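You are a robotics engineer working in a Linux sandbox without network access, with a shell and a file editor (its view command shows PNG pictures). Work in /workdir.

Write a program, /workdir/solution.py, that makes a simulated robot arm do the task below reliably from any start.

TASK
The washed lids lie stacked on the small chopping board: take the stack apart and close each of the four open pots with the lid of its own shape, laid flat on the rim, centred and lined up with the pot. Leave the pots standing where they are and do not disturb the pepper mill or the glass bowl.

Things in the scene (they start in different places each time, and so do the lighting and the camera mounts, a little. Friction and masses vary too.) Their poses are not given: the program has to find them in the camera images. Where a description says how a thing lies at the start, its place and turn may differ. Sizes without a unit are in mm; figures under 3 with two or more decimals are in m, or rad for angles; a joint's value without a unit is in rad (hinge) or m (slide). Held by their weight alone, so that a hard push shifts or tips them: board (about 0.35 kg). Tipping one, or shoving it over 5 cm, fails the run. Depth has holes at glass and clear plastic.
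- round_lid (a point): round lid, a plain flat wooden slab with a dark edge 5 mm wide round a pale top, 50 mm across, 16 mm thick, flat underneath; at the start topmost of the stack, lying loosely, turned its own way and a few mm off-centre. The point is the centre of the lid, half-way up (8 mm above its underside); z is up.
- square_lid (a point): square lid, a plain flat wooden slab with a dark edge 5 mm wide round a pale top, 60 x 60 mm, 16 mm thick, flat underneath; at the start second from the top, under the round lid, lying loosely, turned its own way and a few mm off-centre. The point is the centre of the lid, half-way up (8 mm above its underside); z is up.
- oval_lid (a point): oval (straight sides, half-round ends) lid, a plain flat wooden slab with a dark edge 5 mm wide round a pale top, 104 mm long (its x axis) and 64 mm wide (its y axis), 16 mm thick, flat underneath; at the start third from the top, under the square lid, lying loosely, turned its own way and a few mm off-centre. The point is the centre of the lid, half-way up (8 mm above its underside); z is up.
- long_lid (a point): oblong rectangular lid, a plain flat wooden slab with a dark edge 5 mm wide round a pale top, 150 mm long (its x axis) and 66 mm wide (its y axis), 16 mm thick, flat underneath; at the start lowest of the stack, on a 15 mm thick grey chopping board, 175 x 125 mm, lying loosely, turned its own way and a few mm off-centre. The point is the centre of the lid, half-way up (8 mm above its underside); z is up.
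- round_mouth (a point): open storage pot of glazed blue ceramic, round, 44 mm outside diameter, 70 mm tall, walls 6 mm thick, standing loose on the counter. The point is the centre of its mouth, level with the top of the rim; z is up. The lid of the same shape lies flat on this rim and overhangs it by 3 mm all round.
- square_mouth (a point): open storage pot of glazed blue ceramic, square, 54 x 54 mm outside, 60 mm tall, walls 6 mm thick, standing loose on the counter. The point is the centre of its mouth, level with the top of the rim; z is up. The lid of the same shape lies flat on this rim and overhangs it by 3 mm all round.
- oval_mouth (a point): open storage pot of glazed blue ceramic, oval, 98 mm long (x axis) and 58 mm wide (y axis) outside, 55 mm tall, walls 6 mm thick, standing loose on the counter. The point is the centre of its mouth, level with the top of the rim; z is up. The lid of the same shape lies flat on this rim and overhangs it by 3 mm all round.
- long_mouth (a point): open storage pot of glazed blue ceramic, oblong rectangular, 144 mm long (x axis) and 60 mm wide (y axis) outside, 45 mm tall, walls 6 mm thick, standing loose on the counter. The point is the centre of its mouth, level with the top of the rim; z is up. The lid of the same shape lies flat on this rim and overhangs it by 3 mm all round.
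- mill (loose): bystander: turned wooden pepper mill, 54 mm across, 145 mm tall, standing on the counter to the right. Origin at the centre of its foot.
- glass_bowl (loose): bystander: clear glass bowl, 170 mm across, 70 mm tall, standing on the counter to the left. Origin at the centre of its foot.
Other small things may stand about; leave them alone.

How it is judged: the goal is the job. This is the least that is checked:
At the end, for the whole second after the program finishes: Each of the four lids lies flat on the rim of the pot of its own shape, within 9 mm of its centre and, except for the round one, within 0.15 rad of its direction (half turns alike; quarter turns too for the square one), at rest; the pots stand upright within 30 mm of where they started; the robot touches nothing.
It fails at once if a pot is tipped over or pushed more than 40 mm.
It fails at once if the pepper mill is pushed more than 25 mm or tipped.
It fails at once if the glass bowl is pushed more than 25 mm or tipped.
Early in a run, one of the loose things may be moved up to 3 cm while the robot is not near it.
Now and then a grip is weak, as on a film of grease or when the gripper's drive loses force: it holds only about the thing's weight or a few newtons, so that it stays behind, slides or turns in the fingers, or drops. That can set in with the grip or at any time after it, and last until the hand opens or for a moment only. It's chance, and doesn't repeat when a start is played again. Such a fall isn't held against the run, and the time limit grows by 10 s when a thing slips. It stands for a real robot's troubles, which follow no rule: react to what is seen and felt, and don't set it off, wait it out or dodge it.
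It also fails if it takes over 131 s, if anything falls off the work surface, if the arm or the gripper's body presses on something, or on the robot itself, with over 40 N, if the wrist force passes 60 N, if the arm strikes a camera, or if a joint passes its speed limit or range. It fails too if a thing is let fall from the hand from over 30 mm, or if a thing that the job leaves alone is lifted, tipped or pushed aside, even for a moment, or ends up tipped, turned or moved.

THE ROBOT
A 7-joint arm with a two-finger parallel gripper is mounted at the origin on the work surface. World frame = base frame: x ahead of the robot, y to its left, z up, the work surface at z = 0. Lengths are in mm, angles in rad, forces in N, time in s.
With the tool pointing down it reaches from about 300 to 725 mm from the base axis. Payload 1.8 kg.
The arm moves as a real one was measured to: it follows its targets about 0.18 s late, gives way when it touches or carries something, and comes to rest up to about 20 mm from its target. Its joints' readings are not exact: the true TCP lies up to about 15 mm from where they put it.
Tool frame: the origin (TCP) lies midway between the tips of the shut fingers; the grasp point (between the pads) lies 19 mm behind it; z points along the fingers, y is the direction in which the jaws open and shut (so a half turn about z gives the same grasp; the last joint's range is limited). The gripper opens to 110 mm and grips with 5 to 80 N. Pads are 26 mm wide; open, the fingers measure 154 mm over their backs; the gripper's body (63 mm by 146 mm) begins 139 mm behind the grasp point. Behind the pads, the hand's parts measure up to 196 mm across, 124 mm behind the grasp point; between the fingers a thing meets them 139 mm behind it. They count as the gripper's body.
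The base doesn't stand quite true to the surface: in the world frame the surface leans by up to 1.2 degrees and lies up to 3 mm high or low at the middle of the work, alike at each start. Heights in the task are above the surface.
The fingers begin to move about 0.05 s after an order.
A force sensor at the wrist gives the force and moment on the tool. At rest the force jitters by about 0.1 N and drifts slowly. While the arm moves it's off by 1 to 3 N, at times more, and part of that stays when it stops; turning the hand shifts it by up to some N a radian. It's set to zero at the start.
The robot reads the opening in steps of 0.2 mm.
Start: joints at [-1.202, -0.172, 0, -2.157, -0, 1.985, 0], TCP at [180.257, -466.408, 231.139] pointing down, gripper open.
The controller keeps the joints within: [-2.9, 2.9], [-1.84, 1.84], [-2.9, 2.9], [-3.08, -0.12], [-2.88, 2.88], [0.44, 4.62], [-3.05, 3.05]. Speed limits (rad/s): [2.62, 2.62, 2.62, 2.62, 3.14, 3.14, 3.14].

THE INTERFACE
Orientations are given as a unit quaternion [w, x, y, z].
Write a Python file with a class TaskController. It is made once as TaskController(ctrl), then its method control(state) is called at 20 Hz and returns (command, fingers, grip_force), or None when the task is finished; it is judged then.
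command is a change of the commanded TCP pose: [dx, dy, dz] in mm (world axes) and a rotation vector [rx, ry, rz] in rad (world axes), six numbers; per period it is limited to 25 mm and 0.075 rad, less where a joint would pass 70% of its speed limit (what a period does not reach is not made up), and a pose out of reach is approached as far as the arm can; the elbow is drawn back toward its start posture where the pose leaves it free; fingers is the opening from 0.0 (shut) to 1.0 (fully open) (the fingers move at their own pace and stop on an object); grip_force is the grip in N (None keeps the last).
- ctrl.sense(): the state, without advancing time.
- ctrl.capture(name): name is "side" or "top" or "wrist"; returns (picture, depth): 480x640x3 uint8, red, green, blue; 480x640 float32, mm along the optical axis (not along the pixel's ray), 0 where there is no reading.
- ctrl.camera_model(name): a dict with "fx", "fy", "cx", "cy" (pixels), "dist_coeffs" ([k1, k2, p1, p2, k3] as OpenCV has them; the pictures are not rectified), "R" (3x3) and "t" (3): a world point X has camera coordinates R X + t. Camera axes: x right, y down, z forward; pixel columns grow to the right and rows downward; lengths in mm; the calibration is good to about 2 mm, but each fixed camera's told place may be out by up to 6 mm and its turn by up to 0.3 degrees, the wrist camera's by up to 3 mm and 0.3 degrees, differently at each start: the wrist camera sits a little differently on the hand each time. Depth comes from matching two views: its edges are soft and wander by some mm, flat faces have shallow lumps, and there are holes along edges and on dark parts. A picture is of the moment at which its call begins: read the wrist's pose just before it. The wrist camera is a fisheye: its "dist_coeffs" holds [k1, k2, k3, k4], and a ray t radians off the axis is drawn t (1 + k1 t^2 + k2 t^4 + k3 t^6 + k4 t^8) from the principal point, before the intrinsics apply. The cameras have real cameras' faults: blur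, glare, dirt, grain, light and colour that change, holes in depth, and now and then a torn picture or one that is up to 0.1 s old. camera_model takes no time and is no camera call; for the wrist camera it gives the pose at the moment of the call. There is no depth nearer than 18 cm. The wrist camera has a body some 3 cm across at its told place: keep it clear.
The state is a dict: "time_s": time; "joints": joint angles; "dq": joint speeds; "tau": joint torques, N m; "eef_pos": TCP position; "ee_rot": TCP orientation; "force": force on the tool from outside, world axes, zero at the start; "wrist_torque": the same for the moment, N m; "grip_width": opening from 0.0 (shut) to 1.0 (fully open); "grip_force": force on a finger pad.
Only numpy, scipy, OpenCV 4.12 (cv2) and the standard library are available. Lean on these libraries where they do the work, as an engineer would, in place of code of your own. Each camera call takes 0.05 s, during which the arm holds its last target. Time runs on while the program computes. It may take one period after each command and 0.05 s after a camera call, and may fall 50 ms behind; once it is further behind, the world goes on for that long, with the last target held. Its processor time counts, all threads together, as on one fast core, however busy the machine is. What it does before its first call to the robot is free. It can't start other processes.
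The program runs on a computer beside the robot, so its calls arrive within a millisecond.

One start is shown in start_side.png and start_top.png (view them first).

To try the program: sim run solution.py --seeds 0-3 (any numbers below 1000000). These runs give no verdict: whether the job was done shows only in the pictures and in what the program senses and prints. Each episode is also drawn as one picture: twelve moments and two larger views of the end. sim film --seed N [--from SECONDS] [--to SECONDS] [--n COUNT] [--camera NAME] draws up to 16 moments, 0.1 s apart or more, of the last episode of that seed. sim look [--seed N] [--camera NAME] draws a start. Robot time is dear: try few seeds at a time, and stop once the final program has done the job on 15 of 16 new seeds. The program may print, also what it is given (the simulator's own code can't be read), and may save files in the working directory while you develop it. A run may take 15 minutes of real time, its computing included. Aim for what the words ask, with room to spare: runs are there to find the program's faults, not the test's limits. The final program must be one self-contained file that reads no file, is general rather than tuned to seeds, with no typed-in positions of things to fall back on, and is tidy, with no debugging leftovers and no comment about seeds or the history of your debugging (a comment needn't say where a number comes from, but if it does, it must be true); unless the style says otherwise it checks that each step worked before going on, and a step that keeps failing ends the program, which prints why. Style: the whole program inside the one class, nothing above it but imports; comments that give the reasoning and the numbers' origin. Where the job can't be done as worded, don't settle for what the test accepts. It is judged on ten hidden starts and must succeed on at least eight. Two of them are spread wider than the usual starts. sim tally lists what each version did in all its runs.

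View /workdir/start_side.png

View /workdir/start_top.png

```bash
cd /workdir; ls -la; sim --help; sim run --help; sim look --help; sim film --help; nproc; python3 -c "import cv2, scipy, numpy; print(cv2.__version__, scipy.__version__, numpy.__version__)"; python3 -c "import matplotlib"
```

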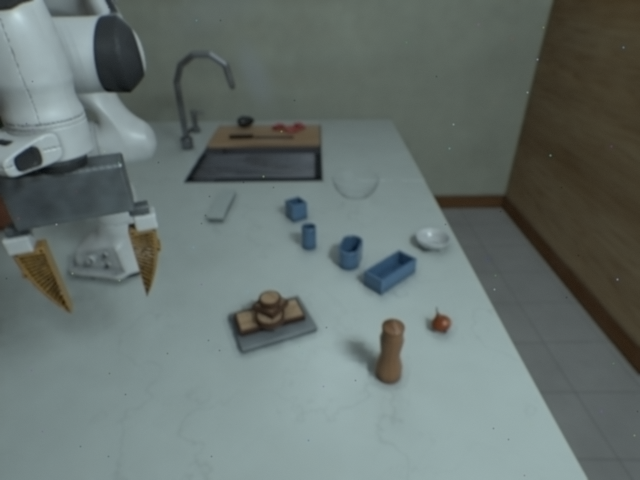

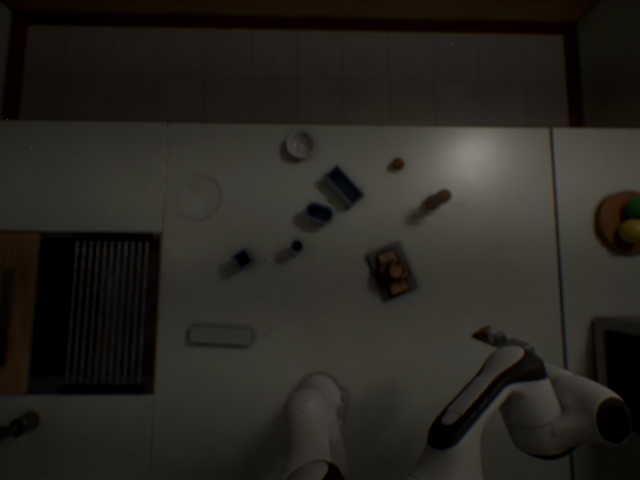

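```text
total 564
drwxr-xr-x  3 agent agent   4096 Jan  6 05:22 .
drwxr-xr-x 23 root  root    4096 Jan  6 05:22 ..
drwxr-xr-x  2 agent agent   4096 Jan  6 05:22 pics
-rw-r--r--  1 agent agent 282669 Jan  1  1970 start_side.png
-rw-r--r--  1 agent agent 276871 Jan  1  1970 start_top.png
usage: sim [-h] {run,look,film,tally} ...

positional arguments:
  {run,look,film,tally}

options:
  -h, --help            show this help message and exit
usage: sim run [-h] [--seeds SEEDS] [--film] program

positional arguments:
  program

options:
  -h, --help     show this help message and exit
  --seeds SEEDS
  --film
usage: sim look [-h] [--seed SEED] [--camera CAMERA]

options:
  -h, --help       show this help message and exit
  --seed SEED
  --camera CAMERA
usage: sim film [-h] [--seed SEED] [--from START] [--to STOP] [--n N]
                [--camera CAMERA]

options:
  -h, --help       show this help message and exit
  --seed SEED
  --from START
  --to STOP
  --n N
  --camera CAMERA
4
4.12.0 1.16.1 2.3.5
Traceback (most recent call last):
  File "<string>", line 1, in <module>
    import matplotlib
ModuleNotFoundError: No module named 'matplotlib'
```

```bash
cd /workdir; mkdir -p d; cat > p0.py <<'E'
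import numpy as np, cv2, pickle, time
from scipy.spatial.transform import Rotation as Ro
class TaskController:
    def __init__(s, ctrl):
        s.c=ctrl; s.g=s.run(); s.out=[]
    def control(s, st):
        s.st=st
        return next(s.g,None)
    def cap(s,n):
        st=s.c.sense(); m=s.c.camera_model(n); im,d=s.c.capture(n)
        s.out.append(dict(n=n,st=st,m=m,im=im,d=d))
    def go(s,p,R,n=60):
        for i in range(n):
            dp=np.array(p)-s.p; dp*=min(1,15/max(1e-9,np.linalg.norm(dp)))
            dr=(R*s.R.inv()).as_rotvec(); dr*=min(1,.05/max(1e-9,np.linalg.norm(dr)))
            s.p=s.p+dp; s.R=Ro.from_rotvec(dr)*s.R
            yield np.r_[dp,dr],1.0,None
            if i%5==4: print(round(s.st['time_s'],2),s.p.round(1),(s.st['eef_pos']-s.p).round(1),(Ro.from_quat(s.st['ee_rot'],scalar_first=True)*s.R.inv()).as_rotvec().round(4),np.round(s.st['force'],1))
    def run(s):
        st=s.st; print(st)
        s.p=np.array(st['eef_pos']); s.R=Ro.from_quat(st['ee_rot'],scalar_first=True)
        print(s.R.as_matrix())
        for n in ['top','side','wrist']:
            s.cap(n); m=s.out[-1]['m']; print(n,m, -np.array(m['R']).T@m['t'])
        R=Ro.from_matrix([[1,0,0],[0,-1,0],[0,0,-1]])
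        for p in [(450,-200,260),(450,-200,150),(450,100,260),(500,100,150)]:
            yield from s.go(p,R,50)
            for n in ['top','side','wrist']: s.cap(n)
            print(s.st['joints'])
        pickle.dump(s.out,open('/workdir/d/p0_%d.pk'%(time.time()%100000),'wb'))
E
time sim run p0.py --seeds 0; ls d pics
```

```text
seed 0: ran (12.05 s)
  peaks (forces smoothed over 0.04 s; joint_speed as a share of its limit): {'wrist_N': 2.85, 'joint_speed': 0.29}
  printed:
    {'time_s': 0.0, 'joints': array([-1.20200773e+00, -1.72920492e-01,  1.51688663e-05, -2.16016684e+00,
           -1.55575164e-07,  1.98522916e+00,  1.50532220e-05]), 'dq': array([-0.00101312, -0.00084002, -0.00058984, -0.0004054 ,  0.00061456,
            0.00073705,  0.00033101]), 'tau': array([ 1.18343005e-01, -2.73289677e+01, -9.85492711e-03,  2.54074373e+01,
            7.68541898e-01,  2.69723905e+00,  1.99108240e-02]), 'eef_pos': array([ 179.79831442, -465.2122542 ,  230.11994245]), 'ee_rot': array([-5.69182621e-04,  8.24767941e-01, -5.65470447e-01, -8.32642766e-04]), 'force': array([0., 0., 0.]), 'wrist_torque': array([-0.00312758, -0.00202303, -0.00470438]), 'grip_force': 0.0, 'grip_width': 1.0}
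    [[ 3.60484960e-01 -9.32764741e-01 -7.29762217e-04]
     [-9.32762845e-01 -3.60485698e-01  1.88055691e-03]
     [-2.01718602e-03  2.78259879e-06 -9.99997965e-01]]
    top {'fx': 346.98, 'fy': 346.98, 'cx': 322.05333333333334, 'cy': 235.42, 'dist_coeffs': array([0., 0., 0., 0., 0.]), 'R': array([[-0.00731667, -0.9999267 ,  0.00964661],
           [-0.99243786,  0.00607914, -0.1225975 ],
           [ 0.12252987, -0.01047067, -0.99240959]]), 't': array([  -5.10131599,  551.69578966, 1144.04922266])} [ 407.30626431    3.5241795  1203.05115387]
    side {'fx': 425.72, 'fy': 425.72, 'cx': 319.5, 'cy': 239.5, 'dist_coeffs': array([-0.05,  0.06,  0.  ,  0.  ,  0.  ]), 'R': array([[ 0.99978566, -0.0199243 ,  0.00562655],
           [-0.00567802, -0.52522234, -0.8509461 ],
           [ 0.0199097 ,  0.85073176, -0.52522289]]), 't': array([-549.35673599,   59.6681432 , 1170.70516109])} [ 526.26939851 -975.5625654   668.74650359]
    wrist {'fx': 419.3, 'fy': 419.0, 'cx': 319.5, 'cy': 239.5, 'dist_coeffs': array([-0.012,  0.   ,  0.   ,  0.   ]), 'R': array([[-9.32935357e-01, -3.60043912e-01,  4.25767388e-05],
           [-3.49411894e-01,  9.05414491e-01,  2.41113931e-01],
           [-8.68501525e-02,  2.24928834e-01, -9.70496816e-01]]), 't': array([ 11.2018242 , 452.11873711, 577.27480522])} [ 218.56264683 -535.16745671  451.23075775]
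    0.4 [ 233.2 -412.8  236. ] [-40.6 -44.6  -7.1] [ 0.0019  0.003  -0.1851] [-3.1 -1.5  0.5]
    0.65 [ 286.5 -360.5  241.9] [-33.1 -49.8  -9.8] [-0.0041  0.0077 -0.2021] [-0.2  1.4 -0.1]
    0.9 [ 339.9 -308.1  247.8] [-30.4 -44.5  -7. ] [-0.0098  0.0045 -0.2012] [-1.  -0.6 -0.2]
    1.15 [ 393.2 -255.7  253.7] [-33.8 -42.7  -8.7] [-1.280e-02  2.000e-04 -2.028e-01] [0.2 0.  0.1]
    1.4 [ 446.6 -203.3  259.6] [-40.6 -39.2  -9.7] [-0.0218 -0.0062 -0.156 ] [-0.7  1.5 -0.7]
    1.65 [ 450. -200.  260.] [-4.4  0.6 -2.9] [-0.0254 -0.0129 -0.0157] [1.  2.4 0.9]
    1.9 [ 450. -200.  260.] [-1.5 -0.4 -4.7] [-0.0174 -0.0107 -0.0156] [-0.4 -0.3 -0.2]
    2.15 [ 450. -200.  260.] [-2.1 -1.5 -4.8] [-0.0121 -0.0122 -0.0183] [-0.8  0.  -0.4]
    2.4 [ 450. -200.  260.] [-1.3  0.4 -4.3] [-0.0086 -0.0144 -0.0149] [-0.7  0.  -0.3]
    2.65 [ 450. -200.  260.] [-0.9  1.2 -4.1] [-0.005  -0.0164 -0.0138] [-0.4 -0.2 -0.2]
    [-0.62790324 -0.23389654  0.19333625 -2.15650772  0.0503468   1.94342209
     -0.44349669]
    3.05 [ 450. -200.  185.] [-0.6  2.3 58.6] [ 0.0029 -0.0124 -0.0123] [-0.9 -0.8  3.3]
    3.3 [ 450. -200.  150.] [ 1.5  1.9 20.8] [ 0.0109 -0.007  -0.008 ] [-0.2 -0.9 -2.3]
    3.55 [ 450. -200.  150.] [ -2.3   4.3 -10.3] [ 0.0237  0.0117 -0.005 ] [-0.1 -0.6 -0.3]
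    3.8 [ 450. -200.  150.] [-0.8  4.  -6.6] [ 0.0201  0.0049 -0.0034] [-0.6 -0.2  0.1]
    4.05 [ 450. -200.  150.] [-0.7  3.9 -6.1] [ 0.0196  0.004  -0.0024] [-0.7 -0.2 -0.2]
    4.3 [ 450. -200.  150.] [-0.7  3.7 -6. ] [ 0.0196  0.0038 -0.0017] [-0.6 -0.1  0.1]
    4.55 [ 450. -200.  150.] [-0.7  3.7 -6. ] [ 0.0196  0.0037 -0.0008] [-0.5 -0.   0.1]
    4.8 [ 450. -200.  150.] [-0.7  3.7 -5.9] [ 0.0196  0.0036 -0.0001] [-0.6 -0.1 -0.2]
    5.05 [ 450. -200.  150.] [-0.7  3.6 -5.9] [0.0196 0.0035 0.0006] [-0.8 -0.2 -0. ]
    5.3 [ 450. -200.  150.] [-0.7  3.6 -5.8] [0.0196 0.0034 0.0012] [-0.6 -0.1 -0.2]
    [-0.51112722 -0.1061592   0.08821005 -2.31473894  0.03184578  2.19754962
     -0.44349134]
    5.7 [ 450.  -129.6  175.8] [  4.4 -54.6 -26.9] [ 0.0164 -0.0005  0.008 ] [-0.8 -3.  -0.2]
    5.95 [450.  -59.2 201.6] [ 11.6 -55.8 -25.7] [0.003  0.0031 0.0195] [ 1.3 -0.1  1. ]
    6.2 [450.   11.2 227.5] [  9.1 -50.9 -21.4] [-0.0035 -0.0028  0.0231] [-0.8 -0.1  0.9]
    6.45 [450.   81.7 253.3] [  2.8 -53.2 -25.9] [-0.0077 -0.0067  0.0212] [-0.9  0.2 -0.5]
    6.7 [450. 100. 260.] [ 1.4 -8.8 -8.9] [-0.0116 -0.0146  0.0233] [0.5 2.1 1.7]
    6.95 [450. 100. 260.] [ 1.4 -0.7 -3.8] [-0.0085 -0.0174  0.0202] [-0.8 -0.1  0.2]
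    7.2 [450. 100. 260.] [ 1.5 -3.  -2.5] [ 0.0009 -0.017   0.0135] [-0.7 -0.1  0. ]
    7.45 [450. 100. 260.] [ 0.9  0.  -2. ] [ 0.009  -0.0163  0.0161] [-0.6 -0.   0.1]
    7.7 [450. 100. 260.] [ 0.5  1.4 -2.1] [ 0.0139 -0.0148  0.0158] [-0.5 -0.2  0. ]
    7.95 [450. 100. 260.] [ 0.3  1.4 -2.2] [ 0.0145 -0.0139  0.0157] [-0.4 -0.  -0.1]
    [-0.03456431 -0.32897539  0.2223442  -2.24066968  0.0890755   1.93410027
      0.12999962]
    8.35 [481.  100.  191.7] [-25.5   0.3  55.1] [ 0.0114 -0.0119  0.0146] [-2.5 -1.2  3. ]
    8.6 [500. 100. 150.] [-14.   -0.9  30.8] [ 0.0108 -0.0108  0.0135] [ 0.3 -1.  -1.2]
    8.85 [500. 100. 150.] [ -6.5  -0.5 -14.4] [0.0152 0.0206 0.014 ] [-0.5 -0.1 -2.2]
    9.1 [500. 100. 150.] [-2.5  2.2 -8.8] [0.0166 0.0087 0.0152] [-0.8 -0.1  0.3]
    9.35 [500. 100. 150.] [-1.8  2.4 -7.3] [0.0166 0.0056 0.0153] [-0.5 -0.2  0.1]
    9.6 [500. 100. 150.] [-1.7  2.1 -7.2] [0.0166 0.0054 0.0151] [-0.5 -0.3  0.2]
    9.85 [500. 100. 150.] [-1.7  2.1 -7.2] [0.0165 0.0054 0.0151] [-0.5 -0.2  0.1]
    10.1 [500. 100. 150.] [-1.7  2.1 -7.1] [0.0164 0.0053 0.0151] [-0.7 -0.4  0.1]
    10.35 [500. 100. 150.] [-1.6  2.1 -7.1] [0.0164 0.0052 0.0151] [-0.6 -0.4  0. ]
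    10.6 [500. 100. 150.] [-1.6  2.1 -7. ] [0.0163 0.0051 0.0151] [-0.4 -0.2  0.3]
    [ 0.09190686 -0.05971746  0.09975459 -2.26679604  0.02844759  2.20510571
      0.15946851]
seed 0 drawn, picture: /workdir/pics/film_1_0.png
1 run
d:
p0_13004.pk

pics:
film_1_0.png

real	0m20.626s
user	0m0.031s
sys	0m0.007s
```

```bash
cd /workdir; cat > v0.py <<'E'
import pickle,glob,cv2,numpy as np
from scipy.spatial.transform import Rotation as Ro
o=pickle.load(open(glob.glob('d/p0*')[0],'rb'))
def dv(d,lo,hi):
    c=cv2.applyColorMap(np.clip((d-lo)/(hi-lo)*255,0,255).astype('u1'),cv2.COLORMAP_TURBO); c[d==0]=0; return c
w=[x for x in o if x['n']=='wrist'][1:]
for x in w:
    R=Ro.from_quat(x['st']['ee_rot'],scalar_first=True).as_matrix(); m=x['m']; C=-m['R'].T@m['t']
    print(R.T@(C-x['st']['eef_pos']),(m['R']@R).round(4))
rows=[np.hstack([x['im'][...,::-1],dv(x['d'],200,600)]) for x in w]
cv2.imwrite('a.png',np.vstack(rows[:2]));cv2.imwrite('b.png',np.vstack(rows[2:]))
cv2.imwrite('c.png',np.vstack([np.hstack([x['im'][...,::-1],dv(x['d'],l,h)]) for x,l,h in [(o[0],1000,1300),(o[1],700,1800)]]))
E
python3 v0.py
```

View /workdir/a.png

View /workdir/b.png

View /workdir/c.png

View /workdir/pics/film_1_0.png

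```text
[  78.77966222  -10.94406556 -221.27061605] [[-5.000e-04  1.000e+00 -0.000e+00]
 [-9.710e-01 -5.000e-04 -2.392e-01]
 [-2.392e-01 -1.000e-04  9.710e-01]]
[  78.77574239  -10.93594274 -221.27343074] [[-5.000e-04  1.000e+00 -0.000e+00]
 [-9.710e-01 -5.000e-04 -2.392e-01]
 [-2.392e-01 -1.000e-04  9.710e-01]]
[  78.77643453  -10.94287206 -221.27771507] [[-5.000e-04  1.000e+00 -0.000e+00]
 [-9.710e-01 -5.000e-04 -2.392e-01]
 [-2.392e-01 -1.000e-04  9.710e-01]]
[  78.78016796  -10.95584925 -221.27905107] [[-5.000e-04  1.000e+00 -0.000e+00]
 [-9.710e-01 -5.000e-04 -2.391e-01]
 [-2.391e-01 -1.000e-04  9.710e-01]]
```

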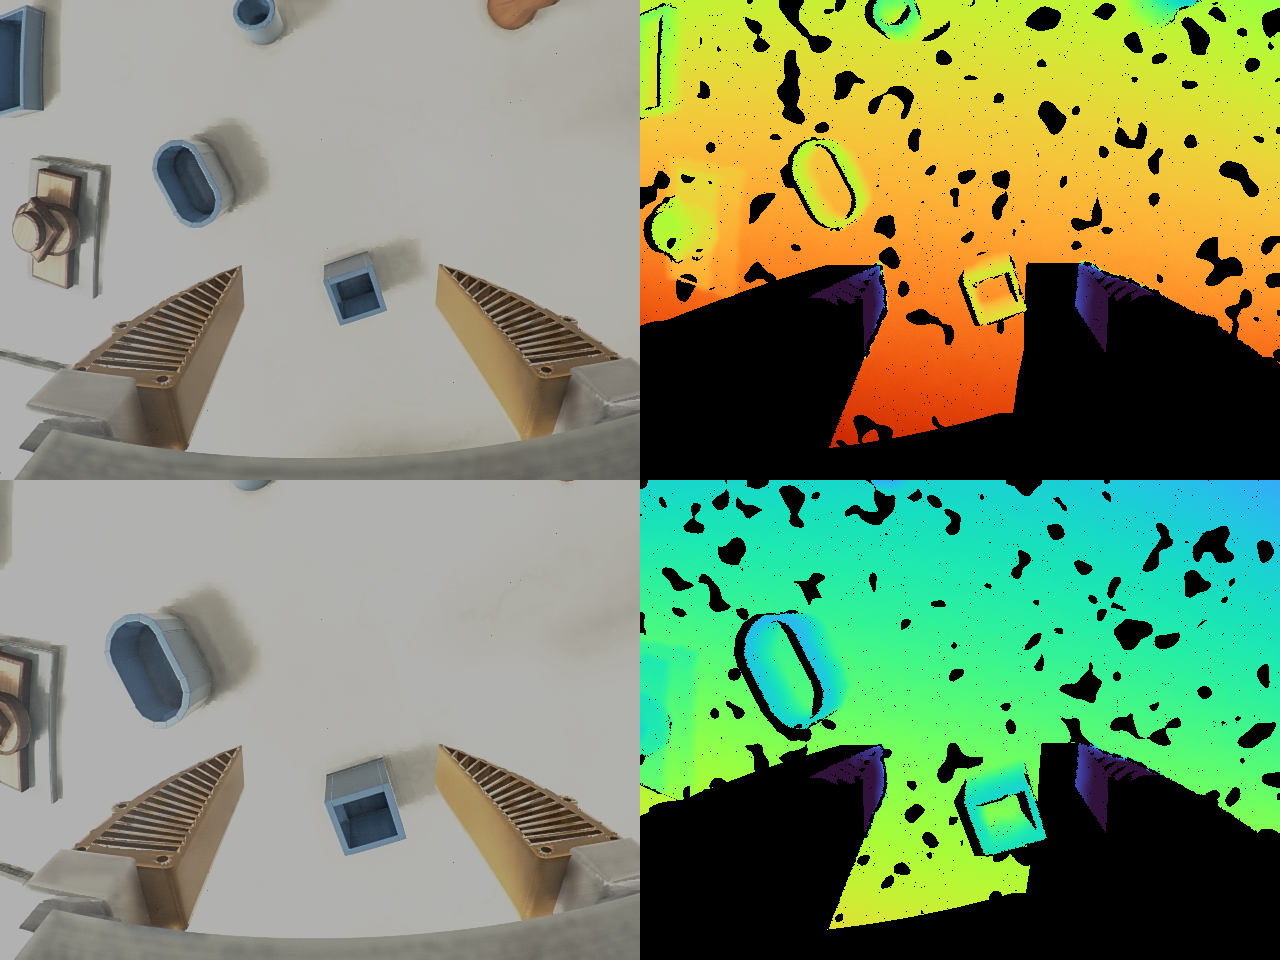

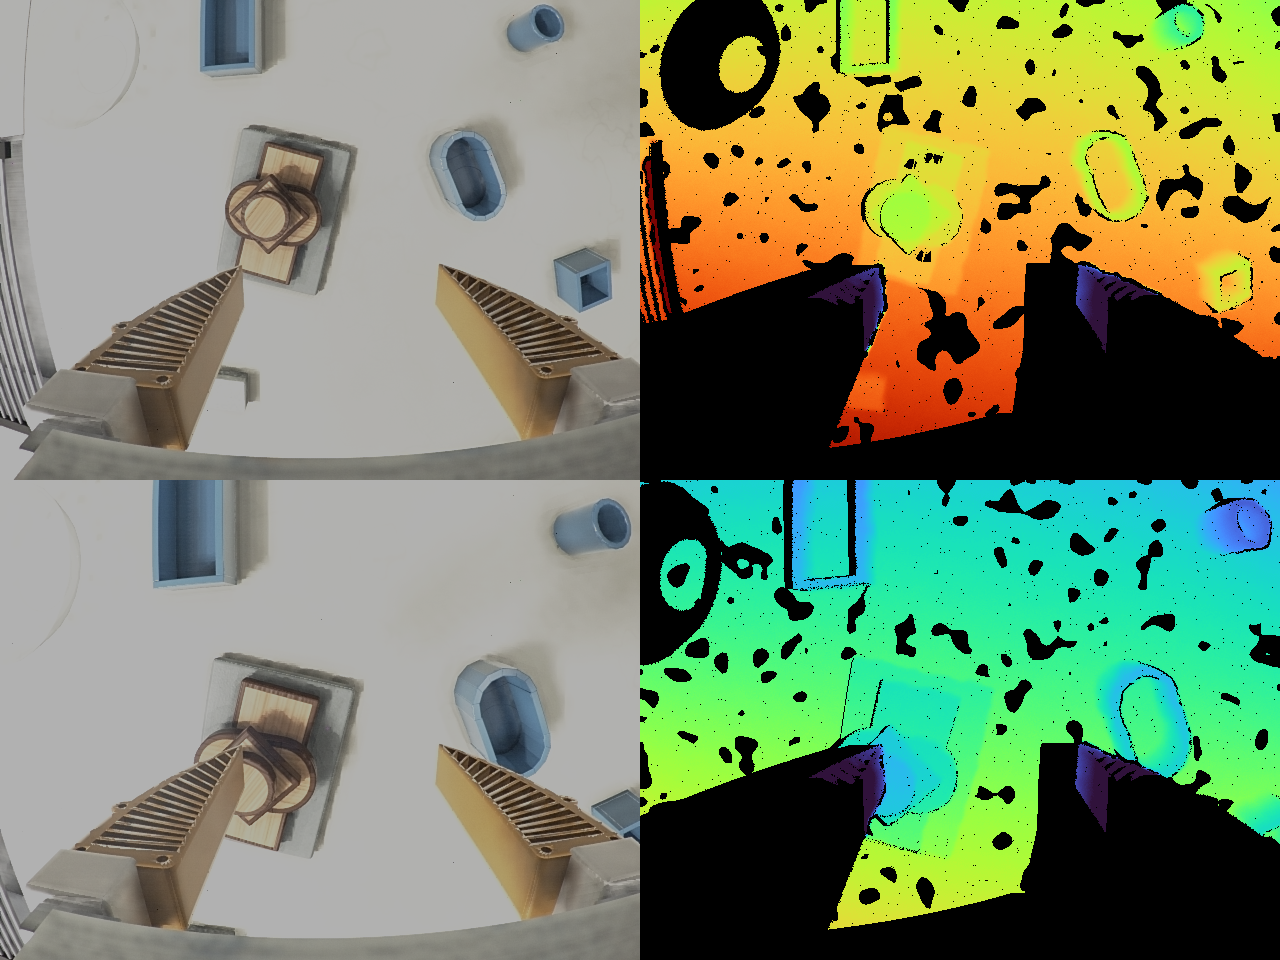

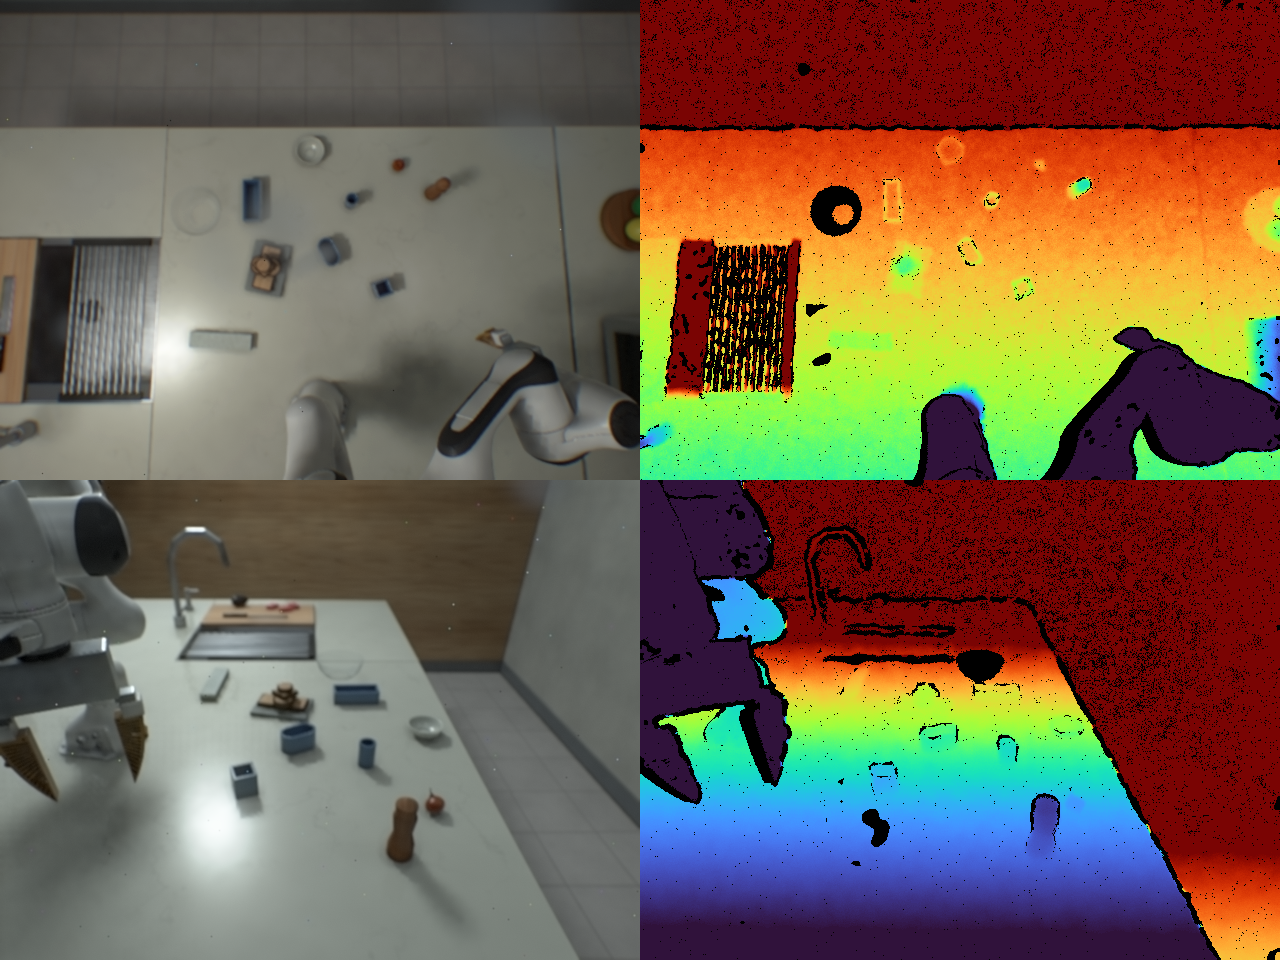

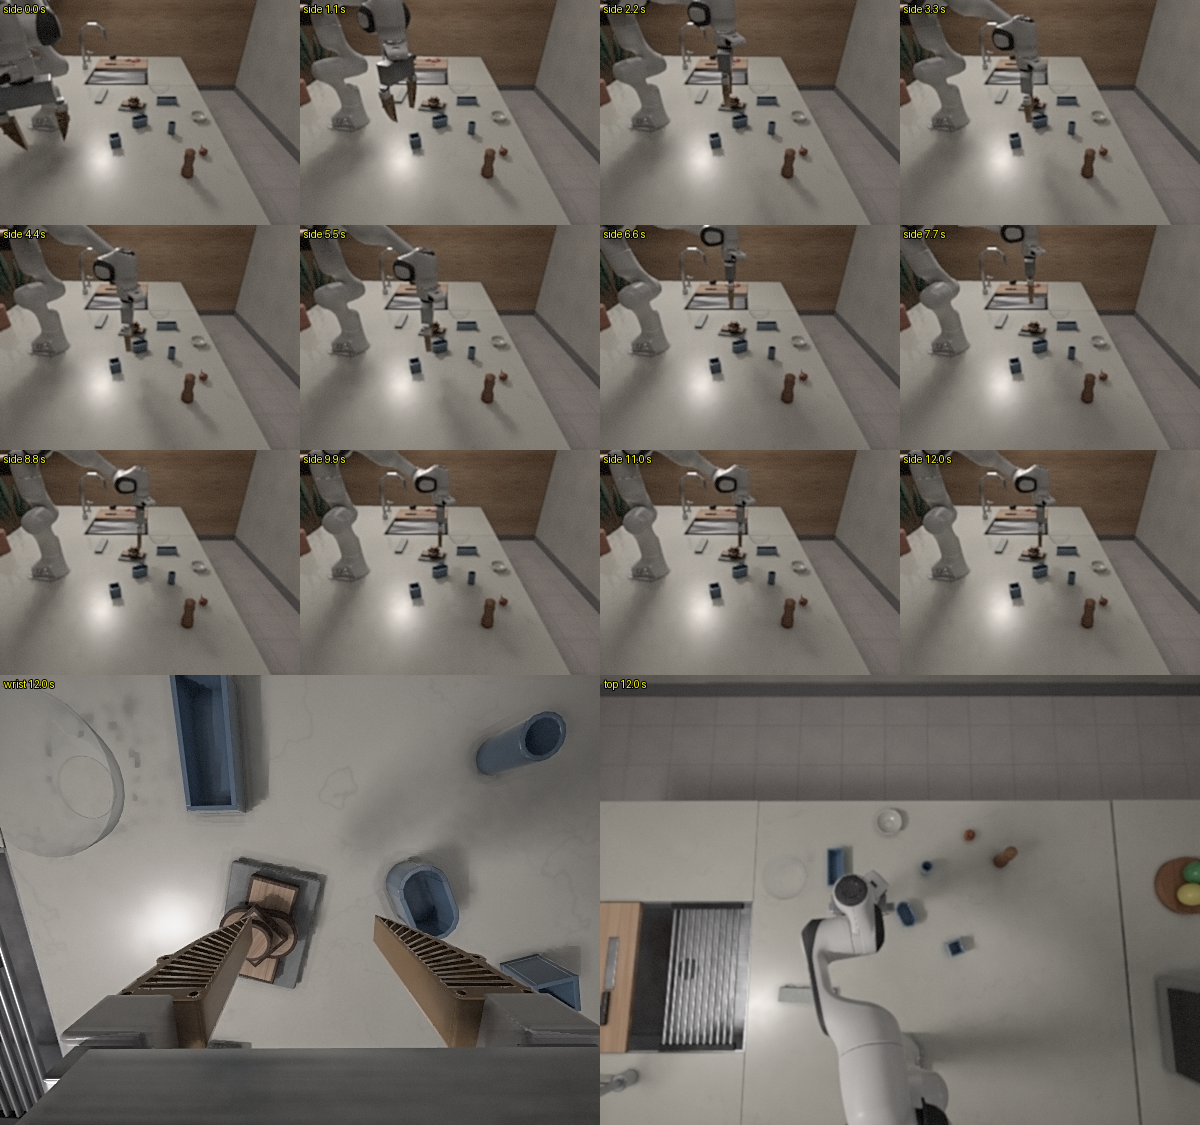

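```bash
cd /workdir; cat > v1.py <<'E'
import pickle,glob,cv2,numpy as np
from scipy.spatial.transform import Rotation as Ro
o=pickle.load(open(glob.glob('d/p0*')[0],'rb'))
def cloud(x):
    m=x['m'];K=np.array([[m['fx'],0,m['cx']],[0,m['fy'],m['cy']],[0,0,1]])
    uv=np.mgrid[:480,:640][::-1].transpose(1,2,0).reshape(-1,1,2).astype('f8')
    r=(cv2.fisheye.undistortPoints if x['n']=='wrist' else cv2.undistortPoints)(uv,K,np.array(m['dist_coeffs'])).reshape(480,640,2)
    P=np.dstack([r,np.ones((480,640))])*x['d'][...,None]
    return (P-m['t'])@m['R']
ims=[]
for x in o:
    P=cloud(x); ok=(x['d']>0)&(abs(P[...,2])<25)&(P[...,0]>250)&(P[...,0]<800)&(abs(P[...,1])<400)
    Q=P[ok]
    if len(Q)<1000: continue
    k=np.ones(len(Q),bool)
    A=np.c_[Q[:,0]-500,Q[:,1],np.ones(len(Q))]
    for t in (10,6,4,4):
        c=np.linalg.lstsq(A[k],Q[k,2],rcond=None)[0]; r=Q[:,2]-A@c; k=abs(r)<t
    print(x['n'],c.round(4),r[k].std().round(2))
    h=P[...,2]-(c[0]*(P[...,0]-500)+c[1]*P[...,1]+c[2])
    def dv(d,lo,hi):
        c=cv2.applyColorMap(np.clip((d-lo)/(hi-lo)*255,0,255).astype('u1'),cv2.COLORMAP_TURBO); c[x['d']==0]=0; return c
    if x['n']=='wrist' or x is o[0]: ims.append(np.hstack([dv(h,-5,5),dv(h,0,90)]))
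    if x['n']=='wrist':
        R=Ro.from_quat(x['st']['ee_rot'],scalar_first=True).as_matrix()
        T=(P-x['st']['eef_pos'])@R
        f=(x['d']>0)&(T[...,2]<15)
        for sg in (-1,1):
            F=T[f&(T[...,1]*sg>0)]
            print('  ',sg,np.percentile(F[:,2],[99,99.9]).round(1),[ (z,np.percentile(F[abs(F[:,2]-z)<3][:,:2],[5,50,95],axis=0).T.round(1).tolist()) for z in (-10,-25)])
cv2.imwrite('a.png',np.vstack([ims[0],ims[-2],ims[-1]]))
w=[x for x in o if x['n']=='wrist']
cv2.imwrite('b.png',np.vstack([cv2.resize(w[3]['im'][110:310,200:520,::-1],None,fx=4,fy=4,interpolation=cv2.INTER_CUBIC),cv2.resize(w[2]['im'][240:380,200:520,::-1],None,fx=4,fy=4,interpolation=cv2.INTER_CUBIC)]))
E
python3 v1.py; for s in 1 2 3 4 5 6 7 8; do sim look --seed $s --camera top; done
```

View /workdir/a.png

View /workdir/b.png

```text
top [-3.300e-03 -6.100e-03 -3.638e+00] 2.11
side [-0.0068 -0.0041  0.8984] 1.93
wrist [-0.0147 -0.0287 -7.7379] 0.92
   -1 [ 4.1 13.8] [(-10, [[-17.7, 8.7, 10.3], [-59.9, -55.5, -53.7]]), (-25, [[-11.8, 8.5, 10.7], [-66.0, -55.3, -52.8]])]
   1 [-3.1 11. ] [(-10, [[-11.3, 2.4, 10.6], [54.7, 55.6, 66.5]]), (-25, [[-11.5, 4.5, 10.1], [54.6, 56.1, 69.8]])]
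top [-2.8000e-03 -6.3000e-03 -3.7076e+00] 2.12
side [-0.0059 -0.0049  0.5321] 1.92
wrist [ 1.0000e-04 -3.1000e-02  1.2862e+00] 1.01
   -1 [ 3.8 13.6] [(-10, [[-14.1, 8.2, 9.8], [-60.9, -55.4, -53.5]]), (-25, [[-10.4, 8.2, 10.9], [-65.6, -55.8, -53.0]])]
   1 [-0.  10.5] [(-10, [[-12.8, 0.6, 10.5], [54.6, 55.4, 68.9]]), (-25, [[-11.6, 4.1, 10.4], [54.8, 55.7, 71.1]])]
top [-2.300e-03 -5.700e-03 -3.647e+00] 2.11
side [-0.0085 -0.0034  1.1367] 1.92
wrist [ 0.0019 -0.0283  1.3249] 0.85
   -1 [ 3.2 14.6] [(-10, [[-15.5, 8.3, 10.2], [-60.2, -54.7, -53.5]]), (-25, [[-12.2, 8.4, 10.7], [-65.4, -55.0, -52.8]])]
   1 [-2.3 13.4] [(-10, [[-12.1, 1.8, 11.7], [55.0, 55.8, 68.5]]), (-25, [[-11.9, 4.6, 10.7], [54.8, 56.1, 69.8]])]
top [-0.0044 -0.0054 -3.556 ] 2.11
side [-0.0073 -0.0041  0.9873] 1.91
wrist [ 0.0151 -0.0236  8.2052] 1.03
   -1 [-0.   8.6] [(-10, [[-20.1, 6.3, 10.0], [-60.3, -55.5, -53.7]]), (-25, [[-11.1, 8.2, 10.6], [-66.0, -55.2, -53.1]])]
   1 [ 0.2 10.9] [(-10, [[-10.2, 1.3, 10.3], [54.9, 55.5, 62.9]]), (-25, [[-9.3, 6.9, 10.6], [54.7, 56.4, 70.4]])]
top [-2.6000e-03 -5.5000e-03 -3.7788e+00] 2.11
side [-0.0074 -0.0039  0.7909] 1.92
wrist [ 0.0155 -0.0211  6.7663] 0.87
   -1 [ 4.5 11. ] [(-10, [[-15.8, 6.2, 10.3], [-59.5, -55.3, -53.5]]), (-25, [[-15.1, 7.6, 10.8], [-66.0, -55.2, -53.0]])]
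   1 [-2.5 12.4] [(-10, [[-12.1, 2.9, 10.8], [54.6, 55.6, 65.2]]), (-25, [[-12.3, 3.2, 10.5], [55.1, 56.2, 70.5]])]
picture: /workdir/pics/look_1.png
picture: /workdir/pics/look_2.png
picture: /workdir/pics/look_3.png
picture: /workdir/pics/look_4.png
picture: /workdir/pics/look_5.png
picture: /workdir/pics/look_6.png
picture: /workdir/pics/look_7.png
picture: /workdir/pics/look_8.png
```

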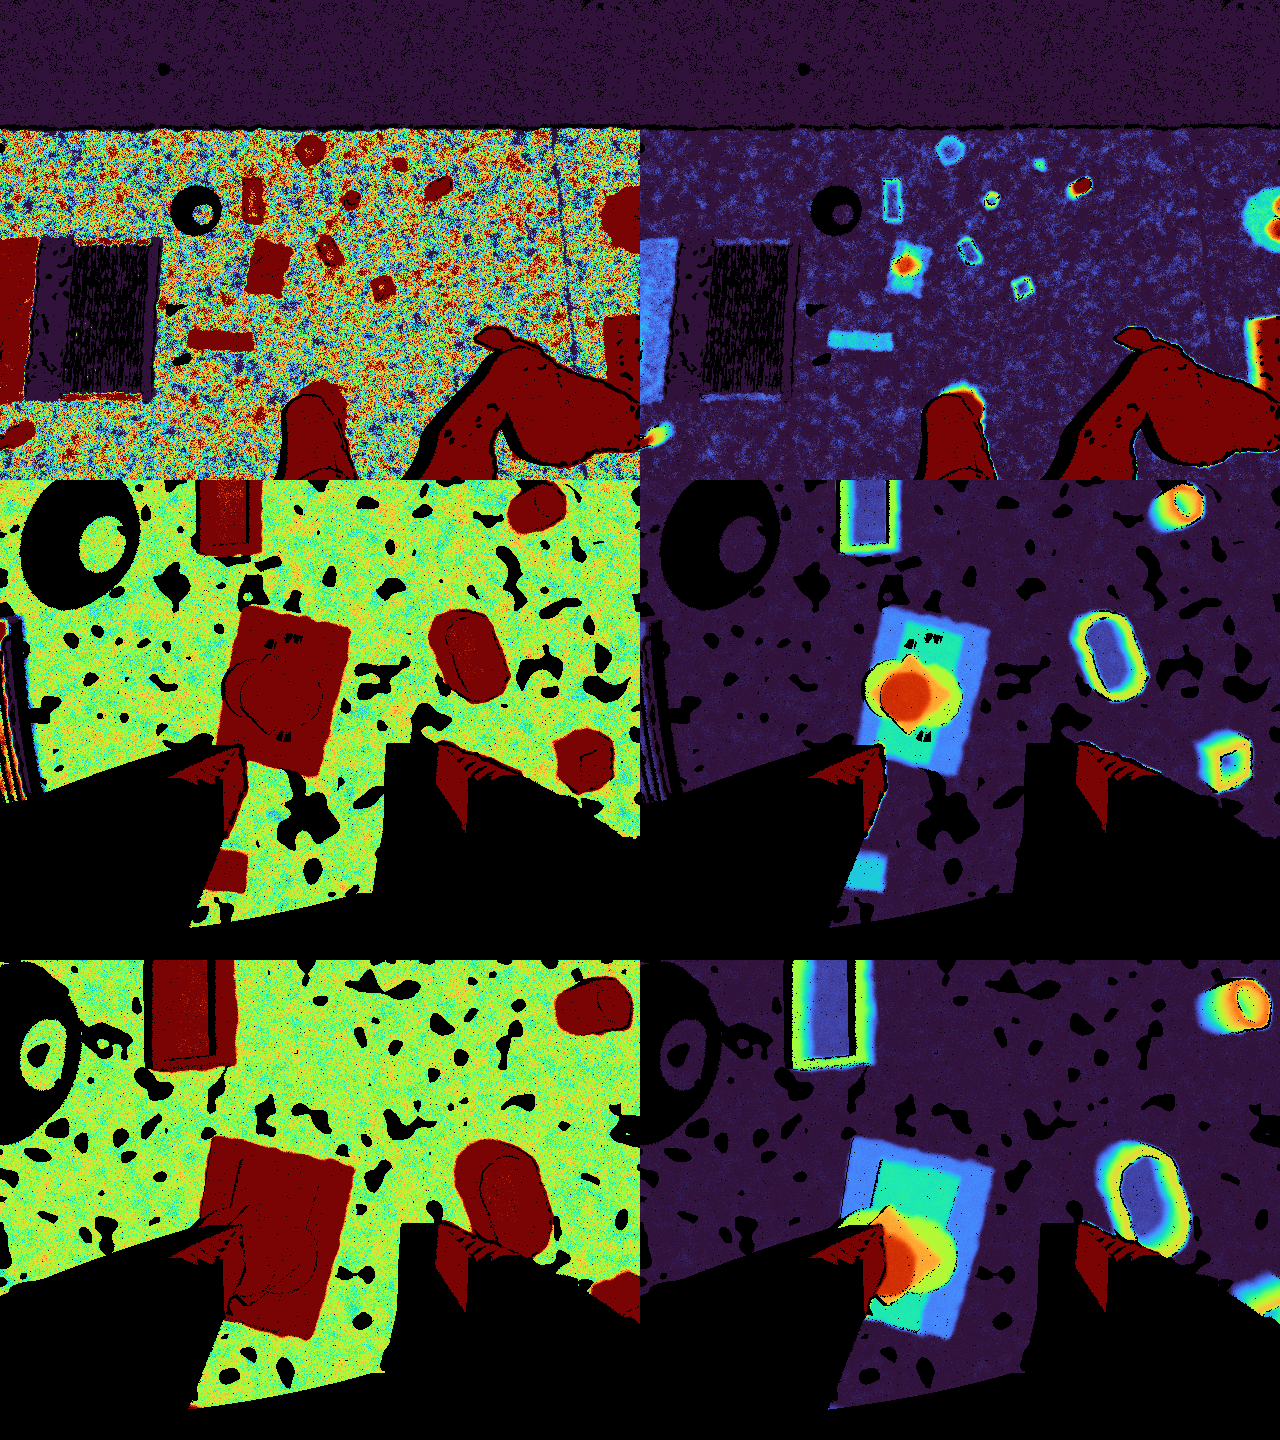

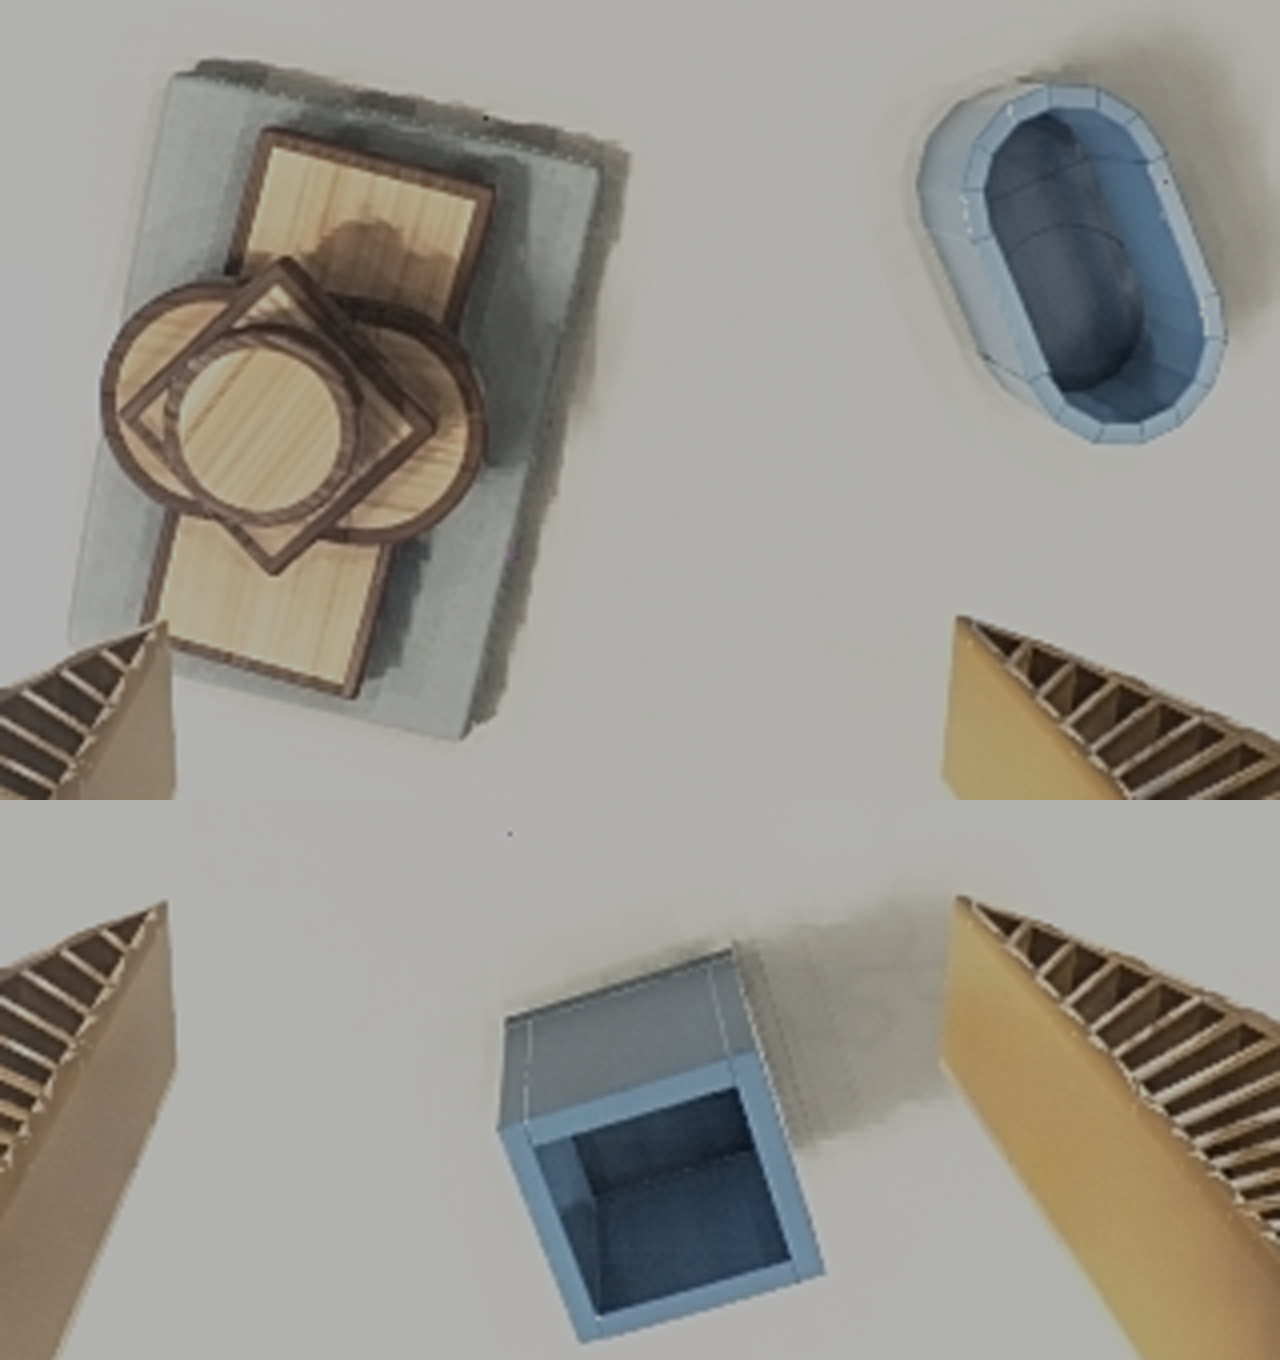

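```bash
cd /workdir; python3 -c "
import cv2,numpy as np
I=[cv2.imread('pics/look_%d.png'%i) for i in range(1,9)]; print(I[0].shape)
I=[cv2.resize(i[110:390,140:500],None,fx=1.4,fy=1.4) for i in I]; I.append(I[0]*0)
cv2.imwrite('a.png',np.vstack([np.hstack(I[k:k+3]) for k in (0,3,6)]))"
```

View /workdir/a.png

```text
(480, 640, 3)
```

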